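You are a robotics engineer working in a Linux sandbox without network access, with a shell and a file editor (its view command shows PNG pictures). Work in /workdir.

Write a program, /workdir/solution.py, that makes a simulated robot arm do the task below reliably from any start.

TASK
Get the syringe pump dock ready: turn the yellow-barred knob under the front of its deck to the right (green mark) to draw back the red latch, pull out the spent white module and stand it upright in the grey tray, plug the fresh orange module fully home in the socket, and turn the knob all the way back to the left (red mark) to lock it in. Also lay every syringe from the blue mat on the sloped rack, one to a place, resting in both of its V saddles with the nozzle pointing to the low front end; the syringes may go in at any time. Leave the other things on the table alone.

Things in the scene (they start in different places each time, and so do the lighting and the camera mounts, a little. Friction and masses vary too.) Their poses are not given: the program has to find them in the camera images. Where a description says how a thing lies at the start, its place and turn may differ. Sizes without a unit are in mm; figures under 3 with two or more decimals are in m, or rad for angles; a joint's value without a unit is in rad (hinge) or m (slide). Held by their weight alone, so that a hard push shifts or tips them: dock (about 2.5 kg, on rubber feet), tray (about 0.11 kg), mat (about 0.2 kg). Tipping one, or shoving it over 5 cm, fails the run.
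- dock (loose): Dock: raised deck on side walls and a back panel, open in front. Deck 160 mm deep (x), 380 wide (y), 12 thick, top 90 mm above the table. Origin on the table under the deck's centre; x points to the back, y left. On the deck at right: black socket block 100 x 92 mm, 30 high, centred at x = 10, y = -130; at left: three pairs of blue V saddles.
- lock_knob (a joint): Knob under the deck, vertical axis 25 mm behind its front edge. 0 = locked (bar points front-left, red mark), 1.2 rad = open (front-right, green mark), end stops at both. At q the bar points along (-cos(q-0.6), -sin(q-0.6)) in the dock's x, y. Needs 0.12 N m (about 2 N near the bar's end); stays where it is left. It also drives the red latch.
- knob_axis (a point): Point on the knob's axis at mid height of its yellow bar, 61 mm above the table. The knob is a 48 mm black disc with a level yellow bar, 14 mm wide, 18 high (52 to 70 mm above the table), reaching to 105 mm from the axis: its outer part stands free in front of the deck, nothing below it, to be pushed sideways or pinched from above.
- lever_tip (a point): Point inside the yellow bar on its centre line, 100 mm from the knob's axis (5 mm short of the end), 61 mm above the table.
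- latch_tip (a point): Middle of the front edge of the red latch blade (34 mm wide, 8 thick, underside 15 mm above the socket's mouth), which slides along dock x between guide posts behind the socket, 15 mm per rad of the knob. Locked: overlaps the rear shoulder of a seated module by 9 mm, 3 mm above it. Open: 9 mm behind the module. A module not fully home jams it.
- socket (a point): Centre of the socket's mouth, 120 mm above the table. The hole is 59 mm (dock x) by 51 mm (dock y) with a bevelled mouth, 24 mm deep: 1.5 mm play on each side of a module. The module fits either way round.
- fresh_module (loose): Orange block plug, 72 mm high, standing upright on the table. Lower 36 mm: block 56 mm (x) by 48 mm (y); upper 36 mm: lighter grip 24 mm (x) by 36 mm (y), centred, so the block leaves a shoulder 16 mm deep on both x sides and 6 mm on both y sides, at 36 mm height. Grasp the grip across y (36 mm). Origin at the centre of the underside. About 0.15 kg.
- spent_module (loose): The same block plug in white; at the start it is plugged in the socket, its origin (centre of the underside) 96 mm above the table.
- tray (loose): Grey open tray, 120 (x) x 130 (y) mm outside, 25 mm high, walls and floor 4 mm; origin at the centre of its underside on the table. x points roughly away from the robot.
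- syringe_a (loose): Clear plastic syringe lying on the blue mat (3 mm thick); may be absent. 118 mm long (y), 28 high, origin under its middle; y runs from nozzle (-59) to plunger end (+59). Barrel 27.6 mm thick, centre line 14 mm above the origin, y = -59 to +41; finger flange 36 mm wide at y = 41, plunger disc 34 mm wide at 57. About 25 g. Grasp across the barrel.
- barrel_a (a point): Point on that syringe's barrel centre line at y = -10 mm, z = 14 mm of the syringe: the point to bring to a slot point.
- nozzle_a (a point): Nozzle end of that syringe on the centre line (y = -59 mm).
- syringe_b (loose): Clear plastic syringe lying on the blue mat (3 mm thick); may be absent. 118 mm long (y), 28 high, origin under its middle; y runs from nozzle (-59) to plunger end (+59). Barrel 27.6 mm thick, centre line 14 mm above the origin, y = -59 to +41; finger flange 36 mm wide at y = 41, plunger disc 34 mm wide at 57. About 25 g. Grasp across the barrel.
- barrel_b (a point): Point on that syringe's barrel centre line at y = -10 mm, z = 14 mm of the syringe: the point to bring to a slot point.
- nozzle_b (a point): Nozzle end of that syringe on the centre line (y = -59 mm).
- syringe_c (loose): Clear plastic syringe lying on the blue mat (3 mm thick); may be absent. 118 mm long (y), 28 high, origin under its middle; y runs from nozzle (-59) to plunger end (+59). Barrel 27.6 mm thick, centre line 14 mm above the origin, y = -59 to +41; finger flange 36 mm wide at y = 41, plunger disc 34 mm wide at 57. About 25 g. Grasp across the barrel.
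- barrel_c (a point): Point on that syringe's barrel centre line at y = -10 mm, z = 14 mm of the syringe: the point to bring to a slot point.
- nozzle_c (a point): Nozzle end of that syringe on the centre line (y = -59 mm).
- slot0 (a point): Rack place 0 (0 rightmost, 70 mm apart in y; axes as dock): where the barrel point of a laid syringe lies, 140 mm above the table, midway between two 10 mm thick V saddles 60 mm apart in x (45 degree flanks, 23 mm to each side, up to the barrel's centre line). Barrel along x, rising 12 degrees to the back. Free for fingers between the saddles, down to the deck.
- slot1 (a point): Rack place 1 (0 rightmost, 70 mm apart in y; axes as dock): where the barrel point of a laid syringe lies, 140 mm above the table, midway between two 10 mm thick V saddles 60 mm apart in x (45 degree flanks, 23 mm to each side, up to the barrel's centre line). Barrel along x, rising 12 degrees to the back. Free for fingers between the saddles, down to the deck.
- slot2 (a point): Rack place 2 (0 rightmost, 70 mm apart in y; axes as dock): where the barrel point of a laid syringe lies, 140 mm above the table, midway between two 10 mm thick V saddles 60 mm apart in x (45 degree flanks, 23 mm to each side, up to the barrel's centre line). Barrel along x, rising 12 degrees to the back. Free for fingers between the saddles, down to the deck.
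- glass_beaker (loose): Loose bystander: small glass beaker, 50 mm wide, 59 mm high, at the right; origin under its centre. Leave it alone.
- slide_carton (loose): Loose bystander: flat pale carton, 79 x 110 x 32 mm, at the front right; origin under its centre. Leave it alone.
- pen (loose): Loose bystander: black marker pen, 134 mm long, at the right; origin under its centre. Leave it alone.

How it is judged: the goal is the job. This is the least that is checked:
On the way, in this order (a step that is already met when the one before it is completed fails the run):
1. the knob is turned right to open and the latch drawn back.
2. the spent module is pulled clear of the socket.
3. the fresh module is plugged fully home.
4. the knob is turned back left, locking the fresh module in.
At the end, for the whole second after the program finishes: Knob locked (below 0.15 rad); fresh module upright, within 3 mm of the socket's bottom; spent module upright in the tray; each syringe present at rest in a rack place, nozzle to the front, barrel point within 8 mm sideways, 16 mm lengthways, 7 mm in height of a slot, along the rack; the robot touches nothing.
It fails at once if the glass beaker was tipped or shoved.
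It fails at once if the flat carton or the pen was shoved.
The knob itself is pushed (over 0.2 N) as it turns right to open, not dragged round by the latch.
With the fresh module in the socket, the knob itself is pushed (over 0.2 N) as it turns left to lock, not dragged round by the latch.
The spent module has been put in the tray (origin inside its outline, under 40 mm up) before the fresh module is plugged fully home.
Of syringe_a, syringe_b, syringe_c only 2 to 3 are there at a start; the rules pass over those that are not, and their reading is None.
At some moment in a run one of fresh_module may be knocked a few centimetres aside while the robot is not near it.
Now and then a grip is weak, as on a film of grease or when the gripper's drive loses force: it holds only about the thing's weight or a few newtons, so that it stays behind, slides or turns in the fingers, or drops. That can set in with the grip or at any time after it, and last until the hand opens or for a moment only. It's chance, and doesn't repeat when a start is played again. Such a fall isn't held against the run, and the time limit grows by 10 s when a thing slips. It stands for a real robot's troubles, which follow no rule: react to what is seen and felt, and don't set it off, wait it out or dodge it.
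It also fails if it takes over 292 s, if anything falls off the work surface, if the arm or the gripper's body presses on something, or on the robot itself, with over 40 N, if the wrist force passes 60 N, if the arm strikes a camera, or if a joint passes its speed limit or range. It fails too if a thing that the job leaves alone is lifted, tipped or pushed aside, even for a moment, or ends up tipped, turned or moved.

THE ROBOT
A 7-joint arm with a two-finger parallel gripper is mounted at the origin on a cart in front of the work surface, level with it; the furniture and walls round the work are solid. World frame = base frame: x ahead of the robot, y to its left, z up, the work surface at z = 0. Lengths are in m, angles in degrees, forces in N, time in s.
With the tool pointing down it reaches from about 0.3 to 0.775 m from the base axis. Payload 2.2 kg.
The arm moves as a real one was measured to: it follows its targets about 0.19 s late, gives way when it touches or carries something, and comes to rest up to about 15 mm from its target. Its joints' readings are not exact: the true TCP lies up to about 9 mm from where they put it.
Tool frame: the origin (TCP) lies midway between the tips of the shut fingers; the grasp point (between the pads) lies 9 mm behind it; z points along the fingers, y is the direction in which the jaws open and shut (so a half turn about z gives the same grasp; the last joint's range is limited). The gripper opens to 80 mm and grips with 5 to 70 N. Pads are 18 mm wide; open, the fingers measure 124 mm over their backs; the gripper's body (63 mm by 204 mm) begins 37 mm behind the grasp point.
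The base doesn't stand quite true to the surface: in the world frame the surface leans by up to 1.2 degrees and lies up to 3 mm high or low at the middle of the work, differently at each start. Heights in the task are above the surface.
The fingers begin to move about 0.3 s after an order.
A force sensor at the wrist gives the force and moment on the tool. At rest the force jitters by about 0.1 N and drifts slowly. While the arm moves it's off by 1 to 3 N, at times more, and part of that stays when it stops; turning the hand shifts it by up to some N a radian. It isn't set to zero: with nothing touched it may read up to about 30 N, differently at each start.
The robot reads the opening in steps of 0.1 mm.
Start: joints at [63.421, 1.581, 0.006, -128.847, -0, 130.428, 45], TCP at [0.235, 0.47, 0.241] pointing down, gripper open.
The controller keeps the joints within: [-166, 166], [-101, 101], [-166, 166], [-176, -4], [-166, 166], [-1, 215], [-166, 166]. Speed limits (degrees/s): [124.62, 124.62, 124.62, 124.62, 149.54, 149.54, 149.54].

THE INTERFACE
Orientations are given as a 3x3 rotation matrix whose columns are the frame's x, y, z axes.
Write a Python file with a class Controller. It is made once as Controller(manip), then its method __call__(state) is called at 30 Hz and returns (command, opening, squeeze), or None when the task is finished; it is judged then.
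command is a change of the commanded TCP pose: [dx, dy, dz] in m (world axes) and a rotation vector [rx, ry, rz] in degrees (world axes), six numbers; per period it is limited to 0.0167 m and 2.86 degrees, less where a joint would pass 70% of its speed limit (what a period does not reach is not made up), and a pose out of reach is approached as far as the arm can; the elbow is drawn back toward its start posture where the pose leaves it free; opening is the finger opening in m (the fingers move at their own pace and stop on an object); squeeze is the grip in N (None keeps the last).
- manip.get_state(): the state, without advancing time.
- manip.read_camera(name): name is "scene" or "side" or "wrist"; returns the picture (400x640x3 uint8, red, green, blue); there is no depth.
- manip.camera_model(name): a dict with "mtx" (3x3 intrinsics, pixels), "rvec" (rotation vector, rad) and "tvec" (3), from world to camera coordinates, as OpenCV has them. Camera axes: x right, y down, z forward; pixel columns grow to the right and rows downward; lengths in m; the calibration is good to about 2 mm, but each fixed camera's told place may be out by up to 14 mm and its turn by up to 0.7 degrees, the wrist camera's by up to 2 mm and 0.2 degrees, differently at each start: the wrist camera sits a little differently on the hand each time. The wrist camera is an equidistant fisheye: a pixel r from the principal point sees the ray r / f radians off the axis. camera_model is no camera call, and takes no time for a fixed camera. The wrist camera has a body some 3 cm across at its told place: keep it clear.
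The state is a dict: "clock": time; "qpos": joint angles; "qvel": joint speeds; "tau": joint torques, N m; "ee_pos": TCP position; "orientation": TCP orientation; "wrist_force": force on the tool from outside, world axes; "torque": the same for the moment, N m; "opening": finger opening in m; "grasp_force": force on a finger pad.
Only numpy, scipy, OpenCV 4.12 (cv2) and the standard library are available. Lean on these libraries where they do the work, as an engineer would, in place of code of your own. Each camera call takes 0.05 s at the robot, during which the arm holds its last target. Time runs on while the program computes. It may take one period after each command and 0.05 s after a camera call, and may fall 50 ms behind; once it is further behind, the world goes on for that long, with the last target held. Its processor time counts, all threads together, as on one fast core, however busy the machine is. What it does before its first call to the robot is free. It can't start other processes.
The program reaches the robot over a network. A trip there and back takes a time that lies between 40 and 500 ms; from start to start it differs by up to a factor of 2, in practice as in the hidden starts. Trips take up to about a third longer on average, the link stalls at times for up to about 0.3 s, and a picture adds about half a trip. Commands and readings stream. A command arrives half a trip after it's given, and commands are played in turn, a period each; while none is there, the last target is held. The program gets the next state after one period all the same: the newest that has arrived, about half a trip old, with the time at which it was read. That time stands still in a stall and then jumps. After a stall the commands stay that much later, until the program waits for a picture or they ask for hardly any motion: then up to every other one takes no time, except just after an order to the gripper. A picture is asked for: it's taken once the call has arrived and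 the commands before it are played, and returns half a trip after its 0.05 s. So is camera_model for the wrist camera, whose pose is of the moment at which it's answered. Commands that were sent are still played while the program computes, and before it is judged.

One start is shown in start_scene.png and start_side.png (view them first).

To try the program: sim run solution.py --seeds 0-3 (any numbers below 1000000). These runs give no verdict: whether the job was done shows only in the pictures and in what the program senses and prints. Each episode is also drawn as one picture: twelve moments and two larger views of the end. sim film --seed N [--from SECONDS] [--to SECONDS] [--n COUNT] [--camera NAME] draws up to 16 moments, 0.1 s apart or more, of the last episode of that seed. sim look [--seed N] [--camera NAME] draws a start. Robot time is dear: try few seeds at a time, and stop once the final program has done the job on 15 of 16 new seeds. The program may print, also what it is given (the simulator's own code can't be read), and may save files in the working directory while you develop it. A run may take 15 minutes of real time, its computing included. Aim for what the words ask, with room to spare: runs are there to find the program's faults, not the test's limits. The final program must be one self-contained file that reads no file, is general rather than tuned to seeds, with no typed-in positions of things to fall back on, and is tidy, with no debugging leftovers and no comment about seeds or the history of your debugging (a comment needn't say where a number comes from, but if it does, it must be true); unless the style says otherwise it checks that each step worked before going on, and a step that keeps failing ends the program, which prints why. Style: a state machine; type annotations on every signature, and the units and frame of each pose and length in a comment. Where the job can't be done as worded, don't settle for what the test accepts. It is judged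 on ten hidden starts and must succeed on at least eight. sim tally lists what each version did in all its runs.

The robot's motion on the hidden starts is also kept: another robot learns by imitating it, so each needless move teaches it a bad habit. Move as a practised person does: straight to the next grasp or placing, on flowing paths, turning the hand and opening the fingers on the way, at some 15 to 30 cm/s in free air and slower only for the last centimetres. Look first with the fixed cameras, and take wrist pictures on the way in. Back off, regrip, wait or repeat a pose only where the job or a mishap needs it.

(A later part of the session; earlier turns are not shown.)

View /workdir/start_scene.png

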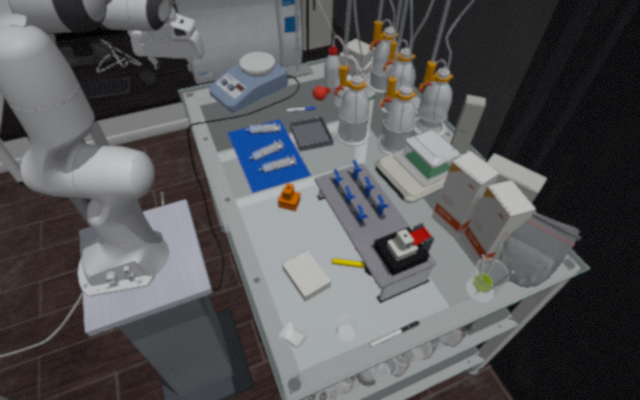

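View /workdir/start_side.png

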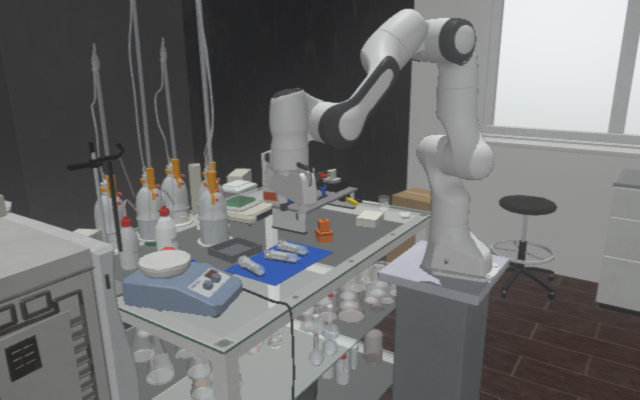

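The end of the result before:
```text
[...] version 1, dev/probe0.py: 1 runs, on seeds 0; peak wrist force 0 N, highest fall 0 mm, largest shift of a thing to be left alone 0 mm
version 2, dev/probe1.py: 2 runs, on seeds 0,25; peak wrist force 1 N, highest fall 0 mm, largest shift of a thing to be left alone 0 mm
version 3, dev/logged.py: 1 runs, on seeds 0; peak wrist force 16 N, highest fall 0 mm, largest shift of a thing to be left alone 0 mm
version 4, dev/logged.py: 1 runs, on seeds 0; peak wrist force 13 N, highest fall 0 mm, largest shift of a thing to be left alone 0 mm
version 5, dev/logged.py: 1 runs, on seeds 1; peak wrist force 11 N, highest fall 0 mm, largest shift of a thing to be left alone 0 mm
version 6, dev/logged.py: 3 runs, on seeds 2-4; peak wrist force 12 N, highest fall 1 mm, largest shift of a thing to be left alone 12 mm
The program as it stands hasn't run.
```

```bash
cd /workdir && sed -n 283,326p src/60_task.py; sim run dev/logged.py --seeds 3,16,28 2>&1 | tail -150; sim tally | tail -2
```

```text
        self.grip, self.thing.pose = inv(view.hand) @ fit.pose, fit.pose

    def square_grip(self) -> Pose:
        """The held thing in the tool frame (m); a syringe's roll about its barrel is disregarded."""
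        return DOWNWARD @ levelled(DOWNWARD @ self.grip) if self.thing.shape is SYRINGE else self.grip

    def is_askew(self) -> bool:
        """Whether the thing is held too much at a slant to be put in its place."""
        return lean(DOWNWARD @ self.square_grip()) > MAX_PLACING_TILT

    def best_spot(self, spots: Sequence[Pose], costs: ArrayLike) -> Pose:
        """The world pose (m) for the held thing that is handiest, given their own costs (degrees)."""
        release = inv(self.square_grip())
        aims = [raised(aim_for(spot @ release), 0.005) for spot in spots]
        return spots[self.cheapest(aims, costs, self.arm.held_width + JAW_SPARE, 0.0105)[0]]

    def set_down(self, pose: Pose) -> Steps[View]:
        """Lower the held thing to a world pose (m) and on until it is felt to rest; let go of it."""
        arm, goal = self.arm, aim_for(pose @ inv(self.square_grip()))
        lined_up, near = raised(goal, 0.6 * (arm.aim[2] - goal[2])), raised(goal, 0.008)
        path = np.vstack([leg(arm.aim, lined_up, NEAR_SPEED), leg(lined_up, near, NEAR_SPEED),
                          leg(near, goal, TOUCH_SPEED), leg(goal, raised(goal, -0.02), TOUCH_SPEED / 2)])
        yield from arm.follow(path, Tracking.LEVEL, lambda: arm.force[2] > (2.5 if arm.aim[2] < goal[2] else 7.0))
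        arm.ease()
        return (yield from self.let_go())

    def let_go(self, spare: float = JAW_SPARE) -> Steps[View]:
        """Open the fingers by `spare` (m), and take a picture of how the thing has come to rest."""
        arm = self.arm
        grip, self.grip, self.way_out = self.grip, None, -0.03 * arm.hand[:3, 2]
        yield from arm.move_fingers(min(arm.state["opening"] + spare, 0.08))
        self.thing.pose, self.thing.dropped = arm.hand @ grip, False
        return arm.wrist_view()

    def check_placed(self, view: View, failure: str) -> State:
        """Go on if the picture shows the thing just let go of where it belongs."""
        self.world.see(view, self.thing)
        self.thing.placed = self.world.is_in_place(self.thing)
        if not self.thing.placed:
            raise Mishap(failure)
        return self.next_state()

    # ---- the knob

seed 3: ran (58.36 s, 0.9 s of it while the program computed)
  peaks (forces smoothed over 0.04 s; joint_speed as a share of its limit): {'wrist_N': 11.23, 'joint_speed': 0.6}
  printed:
      0.0 s  SURVEY
      4.5 s  OPEN_KNOB
      7.6 s  PICK_SPENT
     11.5 s  STOW_SPENT
           spent module [ -6.35   1.11   4.56   0.18   0.3  164.15] knob 1.19
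     18.6 s  PICK_FRESH
     23.4 s  PLUG_FRESH
           fresh module [ 0.41 -1.2   0.07 -0.3   0.39 -0.21] knob 1.19
     30.9 s  LOCK_KNOB
     35.6 s  PICK_SYRINGE
     41.0 s  LAY_SYRINGE
           syringe 1 [ 1.14 -0.28  2.22  2.57 -0.98 -0.15] knob 0.01
     45.5 s  PICK_SYRINGE
     50.8 s  LAY_SYRINGE
           syringe 2 [-2.02 -0.18  2.66  2.6  -0.64 -0.05] knob 0.01
     55.5 s  INSPECT
           syringe 1 [ 0.96 -0.22  1.39  2.5  -0.94  0.55] knob 0.01
           syringe 2 [-1.81 -0.16  2.54  2.49 -0.97 -0.19] knob 0.01
     56.9 s  DONE
    log /workdir/data/run_218587732_3087.pkl
seed 16: ran (61.91 s, 0.68 s of it while the program computed)
  peaks (forces smoothed over 0.04 s; joint_speed as a share of its limit): {'wrist_N': 10.72, 'joint_speed': 0.41}
  printed:
      0.1 s  SURVEY
      4.4 s  OPEN_KNOB
      7.5 s  PICK_SPENT
     11.7 s  STOW_SPENT
           spent module [ -5.54   1.12   5.7   -1.28  -0.04 164.68] knob 1.21
     18.9 s  PICK_FRESH
     23.6 s  PLUG_FRESH
           fresh module [ 0.73 -0.96  0.02  0.13  0.3  -0.2 ] knob 1.21
     32.3 s  LOCK_KNOB
     36.9 s  PICK_SYRINGE
     42.6 s  LAY_SYRINGE
           syringe 2 [ 0.64 -0.39  2.86 -0.96 -0.23 -0.  ] knob 0.05
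     47.9 s  PICK_SYRINGE
     54.4 s  LAY_SYRINGE
           syringe 1 [ 0.9  -0.02  2.52  1.21  0.11  0.05] knob 0.05
     59.0 s  INSPECT
           syringe 1 [ 1.07 -0.26  2.39  1.18 -0.46 -0.04] knob 0.05
           syringe 2 [ 0.38 -0.17  1.72 -0.92 -0.    0.31] knob 0.05
     60.4 s  DONE
    log /workdir/data/run_218608273_3084.pkl
seed 28: ran (67.44 s, 1.0 s of it while the program computed)
  peaks (forces smoothed over 0.04 s; joint_speed as a share of its limit): {'wrist_N': 11.66, 'joint_speed': 0.57}
  printed:
      0.0 s  SURVEY
      4.3 s  OPEN_KNOB
      7.2 s  PICK_SPENT
     11.0 s  STOW_SPENT
           spent module [ -5.84   0.61   6.48  -2.68   0.7  163.94] knob 1.22
     17.6 s  PICK_FRESH
     22.0 s  PLUG_FRESH
           fresh module [-1.9  -0.45 -0.11  0.24  1.41 -0.14] knob 1.22
     29.4 s  LOCK_KNOB
     34.0 s  PICK_SYRINGE
     39.2 s  LAY_SYRINGE
           syringe 2 [-0.57 -0.25  2.5  -0.23 -0.51  0.01] knob 0.01
     44.0 s  PICK_SYRINGE
     48.9 s  LAY_SYRINGE
           syringe 1 [-0.24 -0.33  2.51 -0.2  -0.18  0.05] knob 0.01
     53.4 s  PICK_SYRINGE
     58.6 s  LAY_SYRINGE
           syringe 3 [-0.52  0.54  3.3  -0.11  0.24  0.04] knob 0.01
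     64.4 s  INSPECT
           syringe 1 [-1.45  0.68  2.77 -0.18 -0.15 -0.06] knob 0.01
           syringe 2 [-1.21  0.59  1.88 -0.41  0.56 -0.6 ] knob 0.01
           syringe 3 [-0.52  0.15  3.57 -0.    0.82 -0.01] knob 0.01
     65.7 s  DONE
    log /workdir/data/run_218619766_3086.pkl
seed 3 drawn, picture: /workdir/pics/film_12_3.png
seed 16 drawn, picture: /workdir/pics/film_12_16.png
seed 28 drawn, picture: /workdir/pics/film_12_28.png
3 run
version 7, dev/logged.py: 3 runs, on seeds 3,16,28; peak wrist force 12 N, highest fall 0 mm, largest shift of a thing to be left alone 0 mm
The program as it stands hasn't run.
```

View /workdir/pics/film_12_28.png

```bash
cd /workdir && python3 dev/rv.py 218619766 | cut -c1-170; cp data/z.png data/a.png; cp data/z2.png data/a2.png
```

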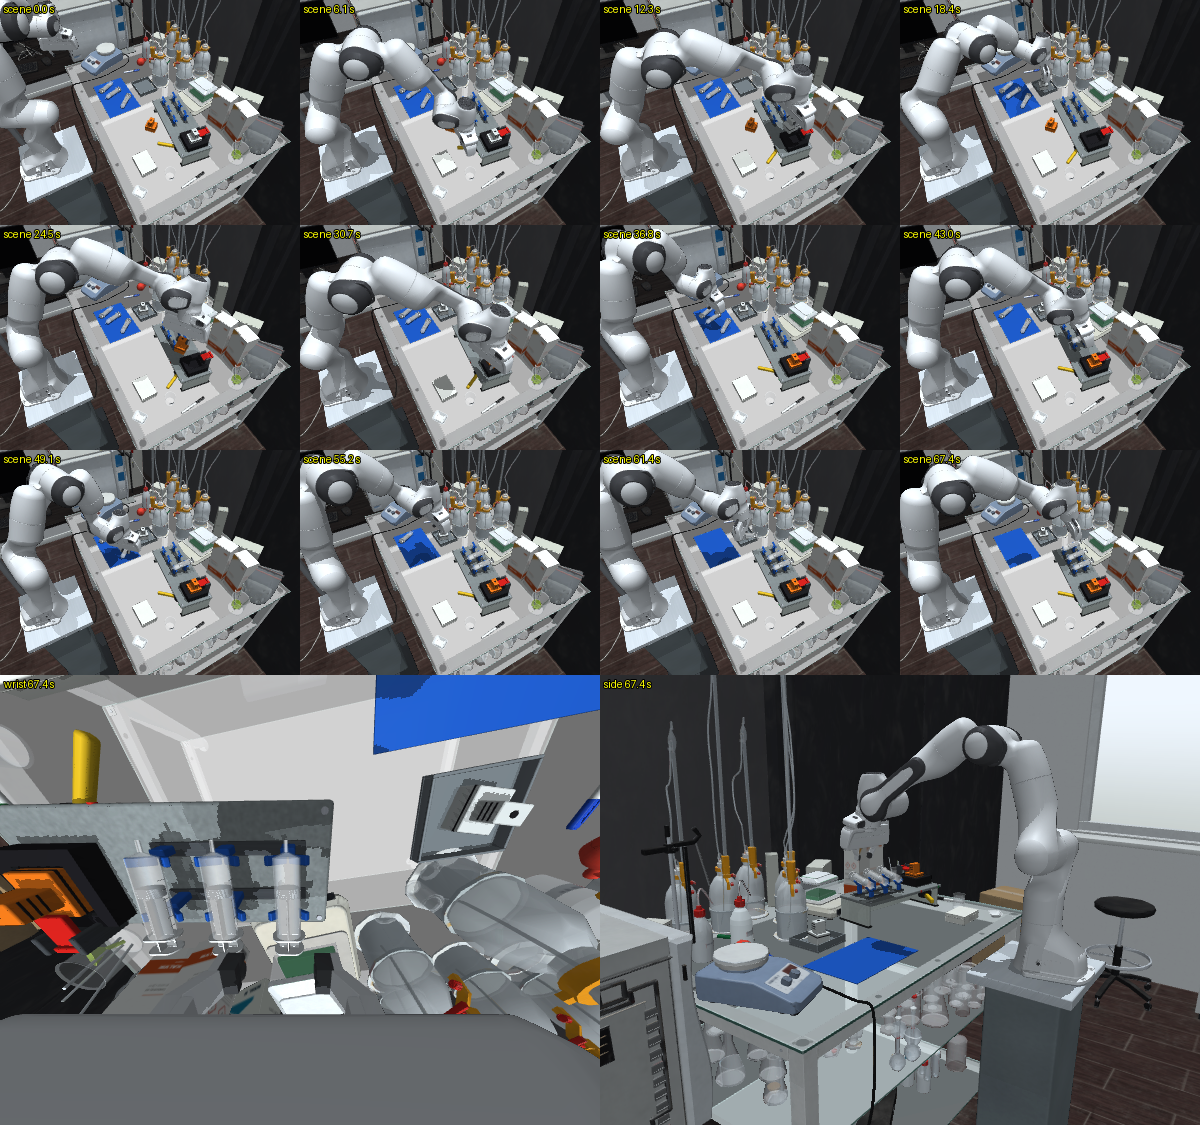

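```text
0 t=0.0 qv=0 DOCK 0.82 [ 618.87 -150.46   -0.06] [-8.7   0.05  0.07] d [-0.43  0.68 -0.06  0.07  0.05  1.29]
0 t=0.0 qv=0 TRAY 0.87 [622.45 251.01  -0.31] [-0.94 -0.    0.  ] d [ 0.58 -0.92 -0.25  0.   -0.    7.02]
0 t=0.0 qv=0 FRESH 0.85 [505.98 -56.27  -0.32] [132.83  -0.08  -0.05] d [ 0.3   2.01 -0.32 -0.05 -0.08 -2.15]
0 t=0.0 qv=0 SYRINGE 0.89 [412.47 364.73  16.97] [-152.68    0.     -0.  ] d [ -0.77   4.07  -0.03  -0.     0.   -12.53]
1 t=4.3 qv=8 DOCK 0.77 [ 633.6  -163.95    4.36] [-8.11 -0.36  0.17] d [-0.04 -1.5   4.41  0.1  -0.4   0.58]
3 t=9.3 qv=1 DOCK 0.87 [ 634.67 -170.24    5.38] [-8.23 -1.76 -0.56] d [ 1.95 -6.08  1.03 -0.73 -1.39 -0.12]
3 t=9.3 qv=1 SPENT 0.91 [ 622.99 -298.74  102.79] [-8.41 -1.67 -0.35] d [-0.18  0.22 -0.1   0.2   0.09 -0.18]
4 t=15.8 qv=5 SPENT 0.86 [623.33 233.84  66.7 ] [163.22  -0.24   0.14] d [-0.85  0.24 -0.1   0.05  0.15 -0.04]
4 t=15.8 qv=5 TRAY 0.88 [635.18 240.29   3.89] [0.37 0.21 0.85] d [ 0.05  0.78 -1.35  0.74  0.57 -1.69]
5 t=17.6 qv=3 SPENT 0.82 [629.36 240.77  10.39] [165.15   1.48  -0.54] d [ 0.82  1.6  -2.88  0.42  1.76 -0.17]
6 t=17.6 qv=3 FRESH 0.85 [505.98 -56.2   -0.32] [132.86  -0.08  -0.05] d [ 0.4   2.15 -0.32 -0.05 -0.08 -2.13]
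7 t=20.3 qv=2 FRESH 0.91 [519.33 -70.92   4.18] [131.21   1.25  -0.96] d [-0.1   1.8   3.52 -0.25 -0.44 -1.63]
8 t=25.9 qv=6 FRESH 0.93 [ 622.2  -292.9   142.64] [-7.81 -2.8   0.36] d [ 2.37  0.29 -0.45 -0.03 -1.77 -0.06]
8 t=25.9 qv=6 DOCK 0.78 [ 633.07 -170.35    4.37] [-8.04 -1.66 -0.69] d [-1.6  -0.32 -0.97 -0.12  0.09  0.19]
9 t=29.4 qv=1 DOCK 0.77 [ 632.8  -169.35    4.25] [-8.11 -1.69 -0.65] d [-0.41  0.96 -0.09  0.04 -0.03 -0.08]
9 t=29.4 qv=1 FRESH 0.87 [ 619.72 -298.14  101.8 ] [-8.27 -0.28 -0.41] d [-1.89 -0.01  1.02  0.2   0.93 -0.09]
11 t=37.4 qv=3 SYRINGE 0.93 [433.47 277.22  23.21] [19.12 -2.78 -0.23] d [ 5.91 -0.14  1.73 -0.03 -3.02 -0.26]
12 t=42.3 qv=3 SYRINGE 0.88 [ 624.21 -167.31  194.91] [ -7.76 -14.69  -1.97] d [-0.91 -0.01 -0.75 -0.05 -0.08  0.13]
12 t=42.3 qv=3 DOCK 0.82 [ 636.21 -168.74    8.39] [-8.13 -1.82 -0.44] d [ 3.42  1.04  4.06  0.21 -0.13 -0.02]
13 t=44.0 qv=2 DOCK 0.81 [ 635.7  -168.02    7.58] [-8.07 -1.69 -0.39] d [-0.63  0.64 -0.78  0.06  0.13  0.07]
13 t=44.0 qv=2 SYRINGE 0.92 [ 640.2  -167.93  152.18] [ -7.97 -14.21  -0.64] d [-0.99 -0.05 -0.8  -0.24 -0.71  0.28]
14 t=47.1 qv=3 SYRINGE 0.94 [473.81 173.93  22.93] [43.17 -2.43 -0.09] d [ 0.51  1.74  1.91  0.08 -2.05 -0.34]
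15 t=51.8 qv=2 SYRINGE 0.86 [637.51 -96.98 198.62] [ -6.83 -14.55  -1.15] d [-0.56  0.1  -0.05 -0.02  0.15  0.  ]
15 t=51.8 qv=2 DOCK 0.80 [ 637.22 -167.16    8.6 ] [-8.03 -1.8  -0.28] d [ 1.41  1.06  0.98  0.1  -0.11  0.03]
16 t=53.4 qv=1 DOCK 0.77 [ 636.46 -166.98    8.29] [-8.06 -1.72 -0.29] d [-0.79  0.07 -0.28 -0.01  0.08 -0.03]
16 t=53.4 qv=1 SYRINGE 0.84 [650.99 -97.93 152.63] [ -7.94 -13.9   -0.51] d [-0.73 -0.36 -0.36 -0.29 -0.42  0.14]
17 t=56.8 qv=3 SYRINGE 0.78 [426.37 353.4   23.47] [-153.14    1.3    -0.27] d [ 2.21 -2.29  2.39 -0.33  0.9  -0.46]
18 t=62.5 qv=1 SYRINGE 0.89 [646.58 -29.8  199.65] [ -7.9  -17.27  -1.69] d [ 2.14 -0.49 -0.52 -0.06 -4.04  0.58]
18 t=62.5 qv=1 DOCK 0.86 [ 634.08 -166.44    7.78] [-8.15 -1.52 -0.07] d [-2.45  0.21 -0.44  0.22  0.2  -0.09]
19 t=64.4 qv=0 DOCK 0.83 [ 633.67 -166.04    7.49] [-8.11 -1.52 -0.08] d [-0.47  0.34 -0.28 -0.01  0.    0.04]
19 t=64.4 qv=0 SYRINGE 0.86 [658.21 -27.38 152.68] [ -8.05 -13.27  -0.2 ] d [-2.78  0.18  0.82  0.15  0.59  0.09]
20 t=65.7 qv=0 DOCK 0.82 [ 634.11 -166.9     8.13] [-8.16 -1.32 -0.18] d [ 0.57 -0.79  0.62 -0.1   0.19 -0.05]
20 t=65.7 qv=0 SYRINGE 0.80 [648.61 -97.12 152.53] [ -8.18 -13.48  -0.35] d [-1.21  1.    0.27  0.02  0.02 -0.11]
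trip 0 slow ticks [(0.0, 0.68), (4.2, 0.15), (11.0, 0.25), (17.4, 0.13), (33.8, 0.08), (37.2, 0.12), (43.8, 0.12), (53.3, 0.1), (56.6, 0.15), (65.6, 0.39)]
```

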